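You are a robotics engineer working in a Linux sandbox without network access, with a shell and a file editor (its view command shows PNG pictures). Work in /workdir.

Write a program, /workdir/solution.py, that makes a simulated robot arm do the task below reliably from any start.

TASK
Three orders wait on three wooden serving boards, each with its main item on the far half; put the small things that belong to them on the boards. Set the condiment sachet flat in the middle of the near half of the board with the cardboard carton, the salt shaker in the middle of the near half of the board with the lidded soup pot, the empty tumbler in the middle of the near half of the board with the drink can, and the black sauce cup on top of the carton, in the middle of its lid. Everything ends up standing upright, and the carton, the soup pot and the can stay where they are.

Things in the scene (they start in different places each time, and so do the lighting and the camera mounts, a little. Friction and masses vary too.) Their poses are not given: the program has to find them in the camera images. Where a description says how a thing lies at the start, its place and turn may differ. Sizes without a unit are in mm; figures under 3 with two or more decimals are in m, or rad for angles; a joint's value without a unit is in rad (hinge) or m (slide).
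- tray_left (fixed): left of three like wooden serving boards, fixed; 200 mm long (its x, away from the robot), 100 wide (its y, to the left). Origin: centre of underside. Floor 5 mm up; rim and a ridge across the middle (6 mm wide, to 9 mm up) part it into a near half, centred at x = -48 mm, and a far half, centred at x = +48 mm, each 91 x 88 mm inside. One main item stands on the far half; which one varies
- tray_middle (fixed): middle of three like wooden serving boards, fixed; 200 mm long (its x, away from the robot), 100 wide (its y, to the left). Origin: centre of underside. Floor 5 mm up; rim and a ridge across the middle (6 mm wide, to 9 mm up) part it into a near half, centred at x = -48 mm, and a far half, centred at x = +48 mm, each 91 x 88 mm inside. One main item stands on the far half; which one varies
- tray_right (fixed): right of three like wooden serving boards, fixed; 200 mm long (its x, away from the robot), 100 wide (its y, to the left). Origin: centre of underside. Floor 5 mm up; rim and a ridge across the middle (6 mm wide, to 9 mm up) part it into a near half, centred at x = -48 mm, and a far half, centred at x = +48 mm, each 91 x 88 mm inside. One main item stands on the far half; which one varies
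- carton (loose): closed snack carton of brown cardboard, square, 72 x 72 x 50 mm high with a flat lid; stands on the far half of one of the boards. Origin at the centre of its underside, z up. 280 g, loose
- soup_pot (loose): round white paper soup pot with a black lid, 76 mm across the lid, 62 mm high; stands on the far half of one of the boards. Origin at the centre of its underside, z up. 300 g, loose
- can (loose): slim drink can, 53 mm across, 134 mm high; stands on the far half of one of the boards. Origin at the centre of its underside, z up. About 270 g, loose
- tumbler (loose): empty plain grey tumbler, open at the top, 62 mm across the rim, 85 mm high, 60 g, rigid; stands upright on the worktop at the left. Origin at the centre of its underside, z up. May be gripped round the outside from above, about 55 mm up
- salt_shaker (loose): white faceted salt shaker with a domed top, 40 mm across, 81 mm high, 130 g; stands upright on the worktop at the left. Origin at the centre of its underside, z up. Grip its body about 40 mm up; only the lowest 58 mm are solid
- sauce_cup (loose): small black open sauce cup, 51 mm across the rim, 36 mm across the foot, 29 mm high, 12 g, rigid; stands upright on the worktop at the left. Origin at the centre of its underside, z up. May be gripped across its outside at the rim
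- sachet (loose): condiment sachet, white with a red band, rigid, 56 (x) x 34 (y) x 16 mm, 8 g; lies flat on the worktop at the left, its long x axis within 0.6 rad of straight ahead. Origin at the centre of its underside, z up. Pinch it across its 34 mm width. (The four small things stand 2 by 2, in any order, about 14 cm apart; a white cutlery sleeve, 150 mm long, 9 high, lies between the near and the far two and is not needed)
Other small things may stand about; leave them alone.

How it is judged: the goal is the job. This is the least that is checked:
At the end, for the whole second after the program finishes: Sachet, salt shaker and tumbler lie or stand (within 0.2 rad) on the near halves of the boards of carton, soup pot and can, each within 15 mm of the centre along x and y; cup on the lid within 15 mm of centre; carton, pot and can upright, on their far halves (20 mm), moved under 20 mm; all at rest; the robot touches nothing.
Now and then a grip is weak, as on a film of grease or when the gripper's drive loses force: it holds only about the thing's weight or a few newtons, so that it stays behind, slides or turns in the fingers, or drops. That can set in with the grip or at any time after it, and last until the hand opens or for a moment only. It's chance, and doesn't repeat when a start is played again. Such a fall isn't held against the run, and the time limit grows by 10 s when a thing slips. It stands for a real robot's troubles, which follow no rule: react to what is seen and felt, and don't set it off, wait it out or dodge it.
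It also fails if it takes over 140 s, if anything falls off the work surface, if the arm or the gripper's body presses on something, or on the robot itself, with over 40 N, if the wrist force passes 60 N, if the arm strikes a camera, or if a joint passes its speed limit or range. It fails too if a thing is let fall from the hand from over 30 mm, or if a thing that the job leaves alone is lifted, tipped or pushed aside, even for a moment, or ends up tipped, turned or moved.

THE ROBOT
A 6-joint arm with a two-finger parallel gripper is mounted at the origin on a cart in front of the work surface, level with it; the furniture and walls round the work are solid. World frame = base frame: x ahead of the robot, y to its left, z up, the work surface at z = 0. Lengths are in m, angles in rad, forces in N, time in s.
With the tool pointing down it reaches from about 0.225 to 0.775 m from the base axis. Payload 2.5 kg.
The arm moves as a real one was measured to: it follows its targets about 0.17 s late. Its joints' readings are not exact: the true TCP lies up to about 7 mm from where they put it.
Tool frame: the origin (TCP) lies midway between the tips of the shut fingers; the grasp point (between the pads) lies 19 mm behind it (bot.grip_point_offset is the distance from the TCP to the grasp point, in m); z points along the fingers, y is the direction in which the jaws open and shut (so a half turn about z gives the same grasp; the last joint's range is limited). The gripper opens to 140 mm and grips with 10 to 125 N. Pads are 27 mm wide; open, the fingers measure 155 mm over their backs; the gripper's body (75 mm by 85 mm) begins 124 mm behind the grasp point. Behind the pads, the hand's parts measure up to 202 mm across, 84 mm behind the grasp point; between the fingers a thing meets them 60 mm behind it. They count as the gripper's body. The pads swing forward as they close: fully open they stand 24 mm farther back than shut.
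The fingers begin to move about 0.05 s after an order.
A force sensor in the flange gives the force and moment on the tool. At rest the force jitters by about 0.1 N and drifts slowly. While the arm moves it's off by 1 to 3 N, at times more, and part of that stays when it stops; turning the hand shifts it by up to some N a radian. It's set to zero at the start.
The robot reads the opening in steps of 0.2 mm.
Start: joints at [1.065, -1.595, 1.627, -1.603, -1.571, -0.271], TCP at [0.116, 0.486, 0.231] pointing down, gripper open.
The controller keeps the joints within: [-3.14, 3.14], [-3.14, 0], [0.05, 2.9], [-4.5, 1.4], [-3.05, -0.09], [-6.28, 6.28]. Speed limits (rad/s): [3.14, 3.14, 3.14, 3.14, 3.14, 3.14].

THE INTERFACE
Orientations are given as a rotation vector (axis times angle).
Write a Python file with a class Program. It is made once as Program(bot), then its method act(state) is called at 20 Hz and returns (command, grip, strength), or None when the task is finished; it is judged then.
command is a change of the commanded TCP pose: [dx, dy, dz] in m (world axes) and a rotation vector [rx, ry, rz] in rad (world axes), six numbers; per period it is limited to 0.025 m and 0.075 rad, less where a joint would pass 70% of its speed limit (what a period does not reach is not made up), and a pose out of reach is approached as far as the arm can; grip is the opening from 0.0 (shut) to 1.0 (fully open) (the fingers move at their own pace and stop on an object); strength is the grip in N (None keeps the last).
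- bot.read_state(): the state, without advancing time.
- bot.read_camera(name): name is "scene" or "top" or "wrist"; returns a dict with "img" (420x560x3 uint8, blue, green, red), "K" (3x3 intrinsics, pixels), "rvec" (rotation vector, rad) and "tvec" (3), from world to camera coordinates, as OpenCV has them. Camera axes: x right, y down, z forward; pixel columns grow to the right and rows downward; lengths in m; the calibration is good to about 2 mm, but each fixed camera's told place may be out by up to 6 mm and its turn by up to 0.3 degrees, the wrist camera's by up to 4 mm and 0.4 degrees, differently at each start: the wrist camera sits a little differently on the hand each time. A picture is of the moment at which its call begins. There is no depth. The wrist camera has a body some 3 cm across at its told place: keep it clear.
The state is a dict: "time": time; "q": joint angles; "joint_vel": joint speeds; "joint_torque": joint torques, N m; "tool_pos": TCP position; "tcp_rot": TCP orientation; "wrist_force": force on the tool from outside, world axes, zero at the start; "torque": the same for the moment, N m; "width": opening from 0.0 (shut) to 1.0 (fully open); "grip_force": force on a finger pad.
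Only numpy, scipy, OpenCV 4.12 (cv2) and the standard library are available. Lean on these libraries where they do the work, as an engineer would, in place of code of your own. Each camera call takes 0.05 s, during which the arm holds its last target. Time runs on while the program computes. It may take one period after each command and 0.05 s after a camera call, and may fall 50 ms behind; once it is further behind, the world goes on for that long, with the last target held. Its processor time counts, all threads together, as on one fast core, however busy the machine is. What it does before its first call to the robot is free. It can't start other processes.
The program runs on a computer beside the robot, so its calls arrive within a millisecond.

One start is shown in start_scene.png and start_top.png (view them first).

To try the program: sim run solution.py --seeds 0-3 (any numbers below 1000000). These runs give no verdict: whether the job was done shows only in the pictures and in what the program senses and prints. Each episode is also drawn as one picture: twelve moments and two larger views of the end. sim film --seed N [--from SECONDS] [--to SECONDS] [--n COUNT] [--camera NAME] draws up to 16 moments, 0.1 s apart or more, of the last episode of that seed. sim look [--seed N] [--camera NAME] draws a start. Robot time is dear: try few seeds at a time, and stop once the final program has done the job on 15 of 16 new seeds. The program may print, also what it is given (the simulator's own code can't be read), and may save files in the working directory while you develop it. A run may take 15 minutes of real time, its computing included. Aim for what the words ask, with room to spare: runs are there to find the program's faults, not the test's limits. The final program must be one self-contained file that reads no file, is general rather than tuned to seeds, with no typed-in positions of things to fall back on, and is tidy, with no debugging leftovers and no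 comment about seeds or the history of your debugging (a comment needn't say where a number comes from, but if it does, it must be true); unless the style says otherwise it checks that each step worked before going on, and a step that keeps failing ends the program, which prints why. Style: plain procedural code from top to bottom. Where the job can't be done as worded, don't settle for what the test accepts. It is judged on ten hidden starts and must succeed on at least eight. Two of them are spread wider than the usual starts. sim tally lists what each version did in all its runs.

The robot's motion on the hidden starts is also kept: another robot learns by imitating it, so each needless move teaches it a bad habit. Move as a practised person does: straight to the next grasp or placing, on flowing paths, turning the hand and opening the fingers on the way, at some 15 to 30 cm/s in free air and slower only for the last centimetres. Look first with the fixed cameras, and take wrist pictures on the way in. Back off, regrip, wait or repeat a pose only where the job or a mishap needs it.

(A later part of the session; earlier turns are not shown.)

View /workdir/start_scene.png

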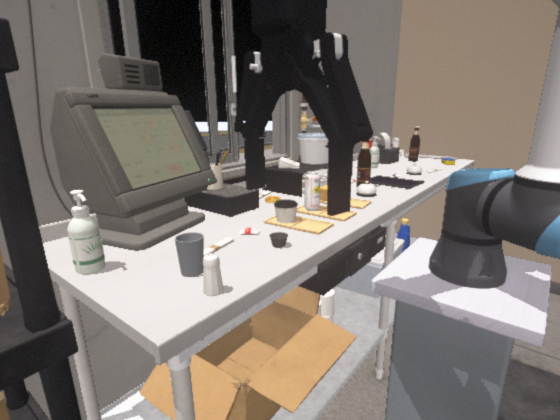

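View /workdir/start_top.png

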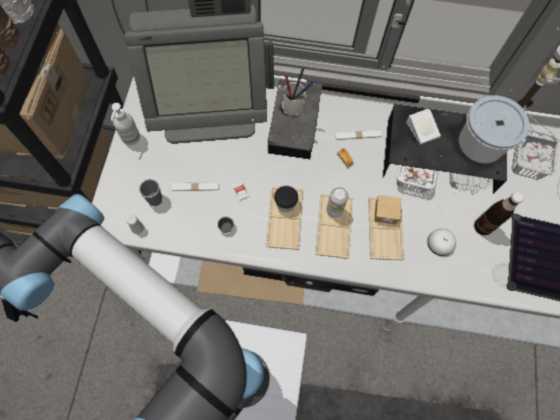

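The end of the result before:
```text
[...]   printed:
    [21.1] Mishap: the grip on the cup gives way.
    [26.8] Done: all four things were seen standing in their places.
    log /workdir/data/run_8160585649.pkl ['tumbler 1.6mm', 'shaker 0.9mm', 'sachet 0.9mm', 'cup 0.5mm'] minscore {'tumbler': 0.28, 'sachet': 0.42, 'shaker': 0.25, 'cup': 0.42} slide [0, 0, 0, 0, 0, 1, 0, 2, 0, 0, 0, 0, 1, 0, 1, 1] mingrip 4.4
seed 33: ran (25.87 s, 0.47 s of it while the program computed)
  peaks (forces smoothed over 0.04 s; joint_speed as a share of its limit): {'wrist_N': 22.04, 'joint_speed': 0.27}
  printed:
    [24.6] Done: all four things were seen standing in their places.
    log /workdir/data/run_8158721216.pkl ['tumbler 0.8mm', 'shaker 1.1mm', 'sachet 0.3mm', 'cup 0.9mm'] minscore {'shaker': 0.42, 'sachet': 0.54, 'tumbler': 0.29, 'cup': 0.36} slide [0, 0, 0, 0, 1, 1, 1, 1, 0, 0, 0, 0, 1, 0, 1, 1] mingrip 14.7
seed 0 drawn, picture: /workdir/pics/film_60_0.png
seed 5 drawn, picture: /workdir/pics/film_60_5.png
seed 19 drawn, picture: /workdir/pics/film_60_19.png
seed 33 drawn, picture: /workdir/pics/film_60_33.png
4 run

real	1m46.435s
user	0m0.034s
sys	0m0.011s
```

```bash
cd /workdir; cat > dev/tab.py <<'E'
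import sys,pickle,numpy as np
np.set_printoptions(precision=4,suppress=True,linewidth=200)
for s in pickle.load(open(sys.argv[1],'rb'))['st']:
    st=s[0]
    if float(sys.argv[2])<st['time']<float(sys.argv[3]): print('%.2f'%st['time'],st['tool_pos']-[0,0,.004],'tz %.4f'%s[1][2],'w %.4f'%(st['width']*.14),'g %.1f'%st['grip_force'],s[3].round(1),s[4])
E
python3 dev/tab.py data/run_8168155220.pkl 10.1 11.9;echo; python3 dev/tab.py data/run_8168155220.pkl 25.3 26.9; echo; python3 dev/tab.py data/run_8160585649.pkl 20.6 21.8; echo;python3 dev/tab.py data/run_8134302121.pkl 10.2 13.6; python3 dev/show.py data/run_8134302121.pkl
```

View /workdir/m.png

```text
10.14 [0.4784 0.1137 0.0213] tz 0.0210 w 0.0501 g 0.0 [0.1 0.2 0.1] False
10.19 [0.4785 0.1137 0.0212] tz 0.0210 w 0.0376 g 0.7 [ 0.3  0.1 -0.4] False
10.24 [0.4786 0.1137 0.0213] tz 0.0210 w 0.0352 g 14.6 [ 0.2 -0.5  0.2] False
10.29 [0.4786 0.1137 0.0213] tz 0.0210 w 0.0352 g 14.6 [-1.4  0.3  4.7] False
10.39 [0.4787 0.1137 0.0213] tz 0.0225 w 0.0351 g 14.5 [-1.4  0.2  4.5] True
10.44 [0.4786 0.1137 0.0214] tz 0.0255 w 0.0344 g 15.4 [ 1.9  0.  -2.5] True
10.49 [0.4785 0.1137 0.0223] tz 0.0311 w 0.0344 g 14.6 [ 1.6  0.2 -4.1] True
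10.54 [0.4784 0.1137 0.0243] tz 0.0388 w 0.0340 g 14.6 [ 1.   0.4 -4. ] True
10.59 [0.4783 0.1137 0.028 ] tz 0.0468 w 0.0333 g 14.6 [ 1.  -0.  -3.5] True
10.64 [0.4784 0.1137 0.0331] tz 0.0280 w 0.0325 g 14.6 [ 0.5 -0.2 -3.3] True
10.69 [0.4793 0.1137 0.0357] tz 0.0280 w 0.0320 g 14.9 [ 0.1  0.4 -1. ] True
10.74 [0.4793 0.1137 0.034 ] tz 0.0280 w 0.0320 g 18.4 [-0.1  0.2  3.4] True
10.79 [0.479  0.1137 0.0318] tz 0.0280 w 0.0321 g 23.0 [0.8 0.2 2. ] True
10.84 [0.4789 0.1137 0.0304] tz 0.0268 w 0.0321 g 26.2 [ 0.9 -0.   2.5] True
10.89 [0.4789 0.1137 0.0294] tz 0.0249 w 0.0321 g 28.4 [-0.5 -0.   1.2] True
10.94 [0.4789 0.1137 0.0283] tz 0.0241 w 0.0330 g 19.2 [-0.7 -0.3  1.9] True
10.99 [0.4788 0.1137 0.027 ] tz 0.0234 w 0.0332 g 18.3 [-0.  -0.5 -1. ] True
11.04 [0.4788 0.1137 0.0258] tz 0.0227 w 0.0335 g 18.1 [-0.1 -0.3 -1. ] True
11.09 [0.4789 0.1137 0.0249] tz 0.0220 w 0.0337 g 18.1 [-0.1  0.2 -0.4] True
11.14 [0.4789 0.1137 0.024 ] tz 0.0214 w 0.0337 g 18.1 [-0.1 -0.1 -1. ] True
11.19 [0.4789 0.1137 0.0233] tz 0.0213 w 0.0339 g 18.1 [ 0.   0.2 -0.8] True
11.24 [0.479  0.1137 0.0227] tz 0.0213 w 0.0340 g 18.1 [ 0.1 -0.2 -0.7] True
11.29 [0.479  0.1137 0.0222] tz 0.0213 w 0.0340 g 18.1 [ 0.4  0.  -0.9] True
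11.34 [0.479  0.1137 0.022 ] tz 0.0222 w 0.0340 g 18.1 [-0.4  0.  -0.2] False
11.39 [0.4788 0.1137 0.0217] tz 0.0222 w 0.0439 g 0.0 [-0.  -0.3 -0.6] False
11.44 [0.4788 0.1137 0.0218] tz 0.0222 w 0.0525 g 0.0 [-0.2  0.1 -5.3] False
11.49 [0.4789 0.1137 0.022 ] tz 0.0222 w 0.0530 g 0.0 [ 0.1  0.1 -4.4] False
11.54 [0.4789 0.1137 0.0221] tz 0.0222 w 0.0530 g 0.0 [-0.3  0.1 -3.7] False
11.64 [0.479  0.1137 0.0222] tz 0.0213 w 0.0530 g 0.0 [-0.3 -0.2 -3.2] False
11.69 [0.479  0.1137 0.0221] tz 0.0210 w 0.0530 g 0.0 [0.1 0.3 0.3] False
11.74 [0.4789 0.1137 0.0218] tz 0.0210 w 0.0530 g 0.0 [-0.1  0.   0.8] False
11.79 [0.4789 0.1137 0.0215] tz 0.0210 w 0.0431 g 0.0 [ 0.2  0.1 -0.4] False
11.84 [0.4789 0.1137 0.0214] tz 0.0210 w 0.0344 g 15.2 [-0.5  0.  -0.1] False
11.89 [0.479  0.1137 0.0214] tz 0.0210 w 0.0344 g 15.3 [-1.2 -0.1  7.2] False

25.34 [0.5173 0.4644 0.0116] tz 0.0100 w 0.0710 g 0.0 [-0.7  0.  -0.5] False
25.39 [0.5173 0.4644 0.0108] tz 0.0100 w 0.0710 g 0.0 [-0.2  0.1 -0. ] False
25.44 [0.5173 0.4645 0.0104] tz 0.0100 w 0.0710 g 0.0 [-0.4  0.4  0.1] False
25.49 [0.5173 0.4645 0.0102] tz 0.0100 w 0.0610 g 0.0 [ 0.1 -0.1  0.2] False
25.54 [0.5173 0.4645 0.0101] tz 0.0100 w 0.0487 g 8.7 [ 0.2 -0.   0.3] False
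25.59 [0.5174 0.4646 0.0103] tz 0.0100 w 0.0482 g 14.7 [-1.3 -0.4  6. ] False
25.64 [0.5174 0.4646 0.0103] tz 0.0100 w 0.0482 g 14.8 [-0.7 -0.5  2.2] False
25.74 [0.5174 0.4646 0.0103] tz 0.0115 w 0.0482 g 14.9 [-0.1 -0.4  2.4] True
25.79 [0.5173 0.4645 0.0104] tz 0.0145 w 0.0482 g 14.9 [ 0.1  0.4 -2.9] True
25.84 [0.5172 0.4645 0.0111] tz 0.0201 w 0.0494 g 2.7 [ 0.5  0.1 -3.2] True
25.89 [0.5172 0.4644 0.013 ] tz 0.0111 w 0.0496 g 1.4 [ 0.7  0.3 -3.1] True
25.94 [0.5176 0.4647 0.0145] tz 0.0111 w 0.0496 g 0.4 [-0.1  0.1 -2.5] True
25.99 [0.5175 0.4646 0.0138] tz 0.0111 w 0.0496 g 0.5 [ 0.6  0.1 -0.1] True
26.04 [0.5173 0.4645 0.0127] tz 0.0111 w 0.0494 g 0.9 [ 0.2  0.1 -1.7] True
26.09 [0.5172 0.4645 0.012 ] tz 0.0105 w 0.0494 g 1.2 [-0.   0.3 -1.4] True
26.14 [0.5173 0.4645 0.0115] tz 0.0103 w 0.0494 g 1.3 [-0.3 -0.1 -0. ] True
26.19 [0.5173 0.4645 0.0111] tz 0.0115 w 0.0494 g 1.3 [ 0.2 -0.1  0.2] False
26.24 [0.5173 0.4645 0.0109] tz 0.0115 w 0.0593 g 0.0 [ 0.1 -0.1  0.3] False
26.29 [0.5173 0.4645 0.011 ] tz 0.0115 w 0.0670 g 0.0 [ 0.2  0.  -0.4] False
26.34 [0.5173 0.4645 0.0112] tz 0.0115 w 0.0674 g 0.0 [-0.  -0.  -0.1] False
26.44 [0.5173 0.4645 0.0114] tz 0.0105 w 0.0674 g 0.0 [ 0.2 -0.1  0.2] False
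26.49 [0.5172 0.4645 0.0113] tz 0.0100 w 0.0674 g 0.0 [ 0.1  0.  -0.3] False
26.54 [0.5172 0.4645 0.011 ] tz 0.0100 w 0.0674 g 0.0 [ 0.5  0.1 -0.3] False
26.59 [0.517  0.4645 0.0106] tz 0.0100 w 0.0674 g 0.0 [0.2 0.  0. ] False
26.64 [0.5169 0.4645 0.0103] tz 0.0100 w 0.0575 g 0.0 [-0.   0.1 -0.2] False
26.69 [0.5169 0.4645 0.0102] tz 0.0100 w 0.0481 g 14.4 [-0.   0.2 -0.5] False
26.74 [0.517  0.4646 0.0104] tz 0.0100 w 0.0481 g 14.8 [-1.1 -0.8  4.7] False
26.84 [0.517  0.4646 0.0104] tz 0.0115 w 0.0481 g 14.8 [-0.2 -0.3  2.5] True
26.89 [0.5169 0.4646 0.0105] tz 0.0145 w 0.0481 g 14.9 [0.  0.1 0.1] True

20.61 [0.6376 0.3228 0.0123] tz 0.0102 w 0.0710 g 0.0 [-0.2  0.2 -0.6] False
20.66 [0.6376 0.3229 0.0113] tz 0.0102 w 0.0710 g 0.0 [-0.7  0.1 -0.5] False
20.71 [0.6376 0.3229 0.0108] tz 0.0102 w 0.0710 g 0.0 [-0.5  0.3 -0. ] False
20.76 [0.6377 0.3229 0.0105] tz 0.0102 w 0.0610 g 0.0 [-0.1 -0.1  0.2] False
20.81 [0.6377 0.3229 0.0103] tz 0.0102 w 0.0487 g 8.5 [ 0.4 -0.3  0.2] False
20.86 [0.6379 0.323  0.0105] tz 0.0102 w 0.0482 g 14.8 [-1.5  0.1  4.6] False
20.91 [0.6379 0.323  0.0105] tz 0.0102 w 0.0482 g 14.8 [-0.3 -0.5  2.1] False
21.01 [0.6379 0.323  0.0105] tz 0.0117 w 0.0482 g 15.0 [-0.3 -0.1  2.4] True
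21.06 [0.6377 0.323  0.0105] tz 0.0147 w 0.0482 g 14.9 [ 0.6 -0.2 -2.5] True
21.11 [0.6376 0.3229 0.0113] tz 0.0203 w 0.0489 g 5.9 [ 0.6 -0.1 -3.1] True
21.16 [0.6375 0.3229 0.0132] tz 0.0113 w 0.0491 g 4.6 [ 0.7 -0.5 -2.9] True
21.21 [0.638  0.323  0.0147] tz 0.0113 w 0.0491 g 4.5 [ 0.3 -0.1 -2.3] True
21.26 [0.6379 0.323  0.014 ] tz 0.0113 w 0.0491 g 4.5 [ 0.1  0.2 -0.1] True
21.31 [0.6377 0.323  0.0128] tz 0.0113 w 0.0492 g 4.4 [ 0.2  0.6 -2. ] True
21.36 [0.6376 0.3229 0.0121] tz 0.0107 w 0.0492 g 4.4 [-0.  -0.3 -1.9] True
21.41 [0.6376 0.3229 0.0116] tz 0.0105 w 0.0492 g 4.4 [0.4 0.1 0.2] True
21.46 [0.6377 0.323  0.0112] tz 0.0116 w 0.0492 g 4.4 [0.2 0.3 0.2] False
21.51 [0.6377 0.323  0.0111] tz 0.0116 w 0.0590 g 0.0 [ 0.3 -0.3 -0. ] False
21.56 [0.6377 0.3229 0.0112] tz 0.0116 w 0.0669 g 0.0 [ 0.3 -0.1  0.5] False
21.61 [0.6377 0.323  0.0114] tz 0.0116 w 0.0672 g 0.0 [-0.3  0.1  0.5] False
21.71 [0.6376 0.3229 0.0116] tz 0.0109 w 0.0672 g 0.0 [ 0.1 -0.   0.6] False
21.76 [0.6375 0.3229 0.0115] tz 0.0102 w 0.0672 g 0.0 [-0.  -0.  -0.2] False

10.21 [0.6042 0.3338 0.0217] tz 0.0210 w 0.0600 g 0.0 [0.3 0.3 0.1] False
10.26 [0.6042 0.3338 0.0214] tz 0.0210 w 0.0600 g 0.0 [ 0. -0. -0.] False
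10.31 [0.6042 0.3338 0.0212] tz 0.0210 w 0.0501 g 0.0 [-0.2 -0.1  0.2] False
10.36 [0.6042 0.3338 0.0212] tz 0.0210 w 0.0376 g 1.7 [ 0.2 -0.5 -0.1] False
10.41 [0.6044 0.3338 0.0213] tz 0.0210 w 0.0356 g 14.7 [ 0.4 -2.9  1.5] False
10.46 [0.6044 0.3338 0.0213] tz 0.0210 w 0.0356 g 14.8 [-0.7  0.2  2. ] False
10.56 [0.6044 0.3338 0.0213] tz 0.0225 w 0.0356 g 14.7 [-0.4  0.   2.3] True
10.61 [0.6043 0.3338 0.0214] tz 0.0256 w 0.0356 g 14.7 [-0.2  0.3 -0.2] True
10.66 [0.604  0.3337 0.0221] tz 0.0312 w 0.0356 g 14.7 [ 0.7  0.1 -4.1] True
10.71 [0.6039 0.3337 0.024 ] tz 0.0388 w 0.0356 g 14.7 [ 1.  -0.2 -4.3] True
10.76 [0.6038 0.3337 0.0276] tz 0.0468 w 0.0356 g 14.7 [ 0.2  0.  -3.9] True
10.81 [0.6039 0.3337 0.0329] tz 0.0570 w 0.0356 g 14.7 [-0.4 -0.3 -3.3] True
10.91 [0.6031 0.3333 0.0464] tz 0.0649 w 0.0356 g 14.7 [ 0.2 -0.1 -2.9] True
10.96 [0.6014 0.3326 0.0522] tz 0.0691 w 0.0356 g 14.7 [ 1.9  0.4 -0.9] True
11.01 [0.5977 0.3311 0.0577] tz 0.0722 w 0.0356 g 14.7 [ 1.8  0.8 -2.1] True
11.06 [0.5922 0.3287 0.0628] tz 0.0741 w 0.0356 g 14.7 [ 1.1  0.6 -1.1] True
11.11 [0.5846 0.3253 0.067 ] tz 0.0749 w 0.0356 g 14.7 [ 1.4  0.7 -0.3] True
11.16 [0.5752 0.3209 0.0702] tz 0.0751 w 0.0356 g 14.7 [ 0.4  0.  -0.7] True
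11.21 [0.5648 0.3157 0.0724] tz 0.0750 w 0.0356 g 14.7 [-0.7  1.1 -0.7] True
11.26 [0.5538 0.3098 0.0738] tz 0.0748 w 0.0356 g 14.7 [-0.4  1.  -0.7] True
11.31 [0.5427 0.3032 0.0745] tz 0.0746 w 0.0356 g 14.7 [-0.7 -0.7  0.1] True
11.36 [0.5316 0.296  0.0748] tz 0.0744 w 0.0356 g 14.7 [-0.4 -0.5 -0.3] True
11.41 [0.5209 0.2881 0.075 ] tz 0.0742 w 0.0356 g 14.7 [-0.6 -0.4 -0.3] True
11.46 [0.5107 0.2794 0.0749] tz 0.0740 w 0.0356 g 14.7 [ 0.1 -0.9 -1.3] True
11.56 [0.4918 0.2594 0.0747] tz 0.0737 w 0.0356 g 14.7 [ 0.5  0.4 -0.8] True
11.61 [0.4847 0.2498 0.0746] tz 0.0735 w 0.0356 g 14.7 [-1.7 -0.8  0.1] True
11.66 [0.4779 0.2387 0.0744] tz 0.0733 w 0.0354 g 14.0 [-0.7  0.4 -0. ] True
11.71 [0.472  0.2268 0.0741] tz 0.0730 w 0.0339 g 17.1 [-0.4 -0.7  3.1] True
11.76 [0.4668 0.2145 0.0739] tz 0.0718 w 0.0339 g 17.1 [-0.5 -0.3 -0.2] True
11.86 [0.4585 0.1883 0.0729] tz 0.0722 w 0.0339 g 17.1 [-0.   0.1 -0. ] True
11.91 [0.4555 0.177  0.0726] tz 0.0711 w 0.0339 g 17.1 [-0.9 -1.4 -0.3] True
11.96 [0.453  0.1653 0.0723] tz 0.0681 w 0.0339 g 17.1 [ 0.6 -0.   0.1] True
12.01 [0.4509 0.1544 0.0714] tz 0.0609 w 0.0339 g 17.1 [ 0.8 -1.  -0.6] True
12.11 [0.448 0.137 0.066] tz 0.0513 w 0.0339 g 17.1 [-0.2 -1.5 -0.3] True
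12.16 [0.4473 0.1316 0.0624] tz 0.0452 w 0.0339 g 17.1 [ 0.  -1.5 -0. ] True
12.21 [0.4467 0.1277 0.0572] tz 0.0405 w 0.0339 g 17.1 [ 0.2 -0.3  0.4] True
12.26 [0.4462 0.1253 0.0517] tz 0.0371 w 0.0339 g 17.1 [-0.1 -1.   0.4] True
12.31 [0.4458 0.1239 0.0466] tz 0.0352 w 0.0339 g 17.1 [ 0.1  0.6 -0.6] True
12.36 [0.4455 0.1231 0.0423] tz 0.0340 w 0.0339 g 17.1 [ 0.2 -0.1 -0.6] True
12.41 [0.4453 0.1226 0.0391] tz 0.0333 w 0.0339 g 17.1 [ 0.5  0.3 -1.1] True
12.46 [0.4453 0.1223 0.0368] tz 0.0326 w 0.0339 g 17.1 [-0.5  0.4 -0.9] True
12.51 [0.4453 0.1222 0.0352] tz 0.0319 w 0.0339 g 17.1 [-0.2  0.4 -0.2] True
12.56 [0.4453 0.1221 0.0339] tz 0.0312 w 0.0339 g 17.1 [ 0.5  0.6 -0.1] True
12.61 [0.4452 0.122  0.0329] tz 0.0305 w 0.0339 g 17.1 [0.1 0.3 0.1] True
12.66 [0.4453 0.122  0.0321] tz 0.0301 w 0.0339 g 17.1 [0.1 0.1 0.3] True
12.71 [0.4453 0.122  0.0313] tz 0.0297 w 0.0339 g 17.1 [0.5 0.1 0.6] True
12.76 [0.4452 0.122  0.0307] tz 0.0294 w 0.0339 g 17.1 [ 0.1 -0.1  0.2] True
12.81 [0.4452 0.122  0.0302] tz 0.0290 w 0.0339 g 17.1 [-0.  -0.   0.3] True
12.86 [0.4452 0.122  0.0298] tz 0.0287 w 0.0339 g 17.1 [0.5 0.7 0. ] True
12.91 [0.4452 0.122  0.0293] tz 0.0283 w 0.0339 g 17.1 [-0.1 -0.2 -0.1] True
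12.96 [0.4453 0.122  0.029 ] tz 0.0283 w 0.0339 g 17.2 [-0.1 -0.3  0. ] True
13.01 [0.4453 0.122  0.0288] tz 0.0278 w 0.0339 g 17.6 [-0.1 -0.3  1.3] True
13.06 [0.4455 0.122  0.0287] tz 0.0288 w 0.0339 g 17.9 [-1.  -0.6  4.6] False
13.11 [0.4454 0.122  0.0285] tz 0.0288 w 0.0438 g 0.0 [-1.9 -0.5  7. ] False
13.16 [0.4454 0.122  0.0285] tz 0.0288 w 0.0525 g 0.0 [ 0.5  0.2 -0.5] False
13.21 [0.4454 0.122  0.0286] tz 0.0288 w 0.0530 g 0.0 [ 0.4 -0.1 -0.1] False
13.26 [0.4454 0.122  0.0287] tz 0.0288 w 0.0530 g 0.0 [ 0.4 -0.  -0.1] False
13.31 [0.4453 0.122  0.0287] tz 0.0303 w 0.0530 g 0.0 [ 0.5 -0.  -0.2] False
13.36 [0.4453 0.122  0.029 ] tz 0.0333 w 0.0530 g 0.0 [-0.1  0.1 -0.1] False
13.41 [0.4452 0.122  0.0299] tz 0.0389 w 0.0530 g 0.0 [-0.3  0.2 -0.4] False
13.46 [0.4451 0.122  0.032 ] tz 0.0465 w 0.0530 g 0.0 [-0.3 -0.  -0.8] False
13.51 [0.4451 0.122  0.0356] tz 0.0545 w 0.0530 g 0.0 [-0.4  0.4 -0.8] False
13.56 [0.4452 0.122  0.0409] tz 0.0625 w 0.0530 g 0.0 [-0.2  0.4 -1. ] False
2.76 sight_thing tumbler [0.6818 0.1309 0.    ] -0.000 score 0.64 cpu 0.013 eye [0.59 0.23 0.38]
3.01 sight_thing tumbler [0.6813 0.1305 0.    ] -0.000 score 0.57 cpu 0.008 eye [0.64 0.19 0.37]
3.31 sight_thing tumbler [0.6813 0.1305 0.    ] -0.000 score 0.44 cpu 0.009 eye [0.7  0.15 0.35]
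4.31 sight_thing tumbler [0.6818 0.1296 0.    ] -0.000 score 0.24 cpu 0.012 eye [0.73 0.14 0.27]
4.61 sight_load tumbler [0.6808 0.1305 0.0065] -0.000 score 0.00 cpu 0.007 eye [0.73 0.14 0.27]
5.71 sight_load tumbler [0.5036 0.0746 0.1017] -0.192 score 0.00 cpu 0.004 eye [0.55 0.07 0.37]
5.71 sight_board board [ 0.4642 -0.0346  0.    ] -0.134 score 0.00 cpu 0.000 eye [0.55 0.07 0.37]
5.96 sight_load tumbler [0.4571 0.0275 0.0996] -0.245 score 0.00 cpu 0.004 eye [0.5  0.02 0.37]
5.96 sight_board board [ 0.4642 -0.0346  0.    ] -0.134 score 0.00 cpu 0.000 eye [0.5  0.02 0.37]
6.26 sight_load tumbler [ 0.4238 -0.0184  0.066 ] -0.265 score 0.00 cpu 0.004 eye [ 0.47 -0.02  0.33]
6.26 sight_board board [ 0.4642 -0.0346  0.    ] -0.134 score 0.00 cpu 0.004 eye [ 0.47 -0.02  0.33]
7.76 sight_board board [ 0.463  -0.0406  0.    ] -0.118 score 0.63 cpu 0.016 eye [ 0.46 -0.03  0.33]
7.76 sight_thing tumbler [ 0.417  -0.0285  0.005 ] -0.134 score 0.42 cpu 0.008 eye [ 0.46 -0.03  0.33]
8.76 sight_thing shaker [0.6036 0.3339 0.    ] -0.000 score 0.64 cpu 0.010 eye [0.57 0.19 0.36]
9.01 sight_thing shaker [0.6044 0.3332 0.    ] -0.000 score 0.58 cpu 0.010 eye [0.6  0.25 0.36]
9.31 sight_thing shaker [0.6037 0.3337 0.    ] -0.000 score 0.59 cpu 0.012 eye [0.63 0.31 0.35]
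10.46 sight_thing shaker [0.604  0.3337 0.    ] -0.000 score 0.43 cpu 0.012 eye [0.64 0.34 0.25]
10.81 sight_load shaker [0.6035 0.3335 0.0106] -0.000 score 1.00 cpu 0.004 eye [0.64 0.34 0.26]
11.46 sight_load shaker [0.5103 0.2793 0.0526] -0.064 score 1.00 cpu 0.007 eye [0.55 0.28 0.3 ]
11.46 sight_board board [0.4929 0.1184 0.    ] -0.088 score 0.80 cpu 0.016 eye [0.55 0.28 0.3 ]
11.76 sight_load shaker [0.4665 0.2144 0.0446] -0.122 score 8.00 cpu 0.004 eye [0.51 0.21 0.3 ]
11.76 sight_board board [0.4932 0.1184 0.    ] -0.088 score 0.78 cpu 0.008 eye [0.51 0.21 0.3 ]
12.01 sight_load shaker [0.4506 0.1543 0.0421] -0.142 score 8.00 cpu 0.004 eye [0.49 0.15 0.3 ]
12.01 sight_board board [0.4929 0.1179 0.    ] -0.083 score 0.80 cpu 0.004 eye [0.49 0.15 0.3 ]
13.91 sight_thing shaker [0.445  0.1227 0.005 ] -0.083 score 0.56 cpu 0.012 eye [0.49 0.12 0.32]
14.21 sight_thing sachet [0.4119 0.2955 0.    ] -0.218 score 0.38 cpu 0.021 eye [0.49 0.15 0.34]
14.46 sight_thing sachet [0.4119 0.2955 0.    ] -0.218 score 0.00 cpu 0.003 eye [0.49 0.2  0.32]
14.76 sight_thing sachet [0.4127 0.2979 0.    ] -0.234 score 0.50 cpu 0.004 eye [0.48 0.26 0.28]
15.51 sight_thing sachet [0.4127 0.2979 0.    ] -0.234 score 0.00 cpu 0.000 eye [0.48 0.28 0.22]
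15.81 sight_load sachet [0.4123 0.2977 0.0067] -0.234 score 0.00 cpu 0.000 eye [0.48 0.28 0.23]
17.56 sight_load sachet [ 0.3991 -0.0611  0.1256] -0.207 score 0.00 cpu 0.004 eye [ 0.47 -0.08  0.35]
17.56 sight_board board [ 0.4464 -0.1908  0.    ] -0.204 score 0.62 cpu 0.016 eye [ 0.47 -0.08  0.35]
17.81 sight_load sachet [ 0.399  -0.1261  0.1148] -0.205 score 0.00 cpu 0.004 eye [ 0.47 -0.15  0.34]
17.81 sight_carton carton [ 0.4874 -0.2013  0.005 ] -0.144 score 0.60 cpu 0.012 eye [ 0.47 -0.15  0.34]
17.81 sight_board board [ 0.4453 -0.1908  0.    ] -0.204 score 0.81 cpu 0.008 eye [ 0.47 -0.15  0.34]
18.11 sight_load sachet [ 0.3993 -0.1733  0.0646] -0.205 score 0.00 cpu 0.000 eye [ 0.47 -0.19  0.29]
18.11 sight_carton carton [ 0.4874 -0.2025  0.005 ] -0.120 score 0.49 cpu 0.016 eye [ 0.47 -0.19  0.29]
18.11 sight_board board [ 0.4448 -0.1913  0.    ] -0.199 score 0.83 cpu 0.008 eye [ 0.47 -0.19  0.29]
19.21 sight_thing sachet [ 0.3982 -0.1821  0.005 ] -0.199 score 0.60 cpu 0.008 eye [ 0.47 -0.2   0.25]
20.66 sight_thing cup [0.5298 0.2337 0.    ] -0.000 score 0.59 cpu 0.008 eye [0.53 0.12 0.35]
20.91 sight_thing cup [0.5306 0.2334 0.    ] -0.000 score 0.60 cpu 0.004 eye [0.56 0.18 0.34]
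21.21 sight_thing cup [0.5311 0.2339 0.    ] -0.000 score 0.59 cpu 0.008 eye [0.6  0.23 0.3 ]
22.06 sight_thing cup [0.5311 0.2342 0.    ] -0.000 score 0.32 cpu 0.008 eye [0.6  0.24 0.23]
22.36 sight_load cup [0.5306 0.2341 0.0067] -0.000 score 0.00 cpu 0.004 eye [0.6  0.24 0.24]
23.86 sight_load cup [ 0.585 -0.059  0.101] -0.066 score 0.00 cpu 0.000 eye [ 0.66 -0.06  0.33]
23.86 sight_carton carton [ 0.4874 -0.2025  0.005 ] -0.120 score 0.00 cpu 0.000 eye [ 0.66 -0.06  0.33]
24.11 sight_load cup [ 0.5535 -0.118   0.1006] -0.074 score 0.00 cpu 0.004 eye [ 0.63 -0.12  0.33]
24.11 sight_carton carton [ 0.4874 -0.2025  0.005 ] -0.120 score 0.00 cpu 0.000 eye [ 0.63 -0.12  0.33]
24.36 sight_load cup [ 0.5151 -0.1707  0.0952] -0.076 score 0.00 cpu 0.000 eye [ 0.59 -0.17  0.33]
24.36 sight_carton carton [ 0.4874 -0.2025  0.005 ] -0.120 score 0.00 cpu 0.000 eye [ 0.59 -0.17  0.33]
25.51 sight_thing cup [ 0.4874 -0.2028  0.055 ] -0.120 score 0.46 cpu 0.008 eye [ 0.56 -0.21  0.31]
```

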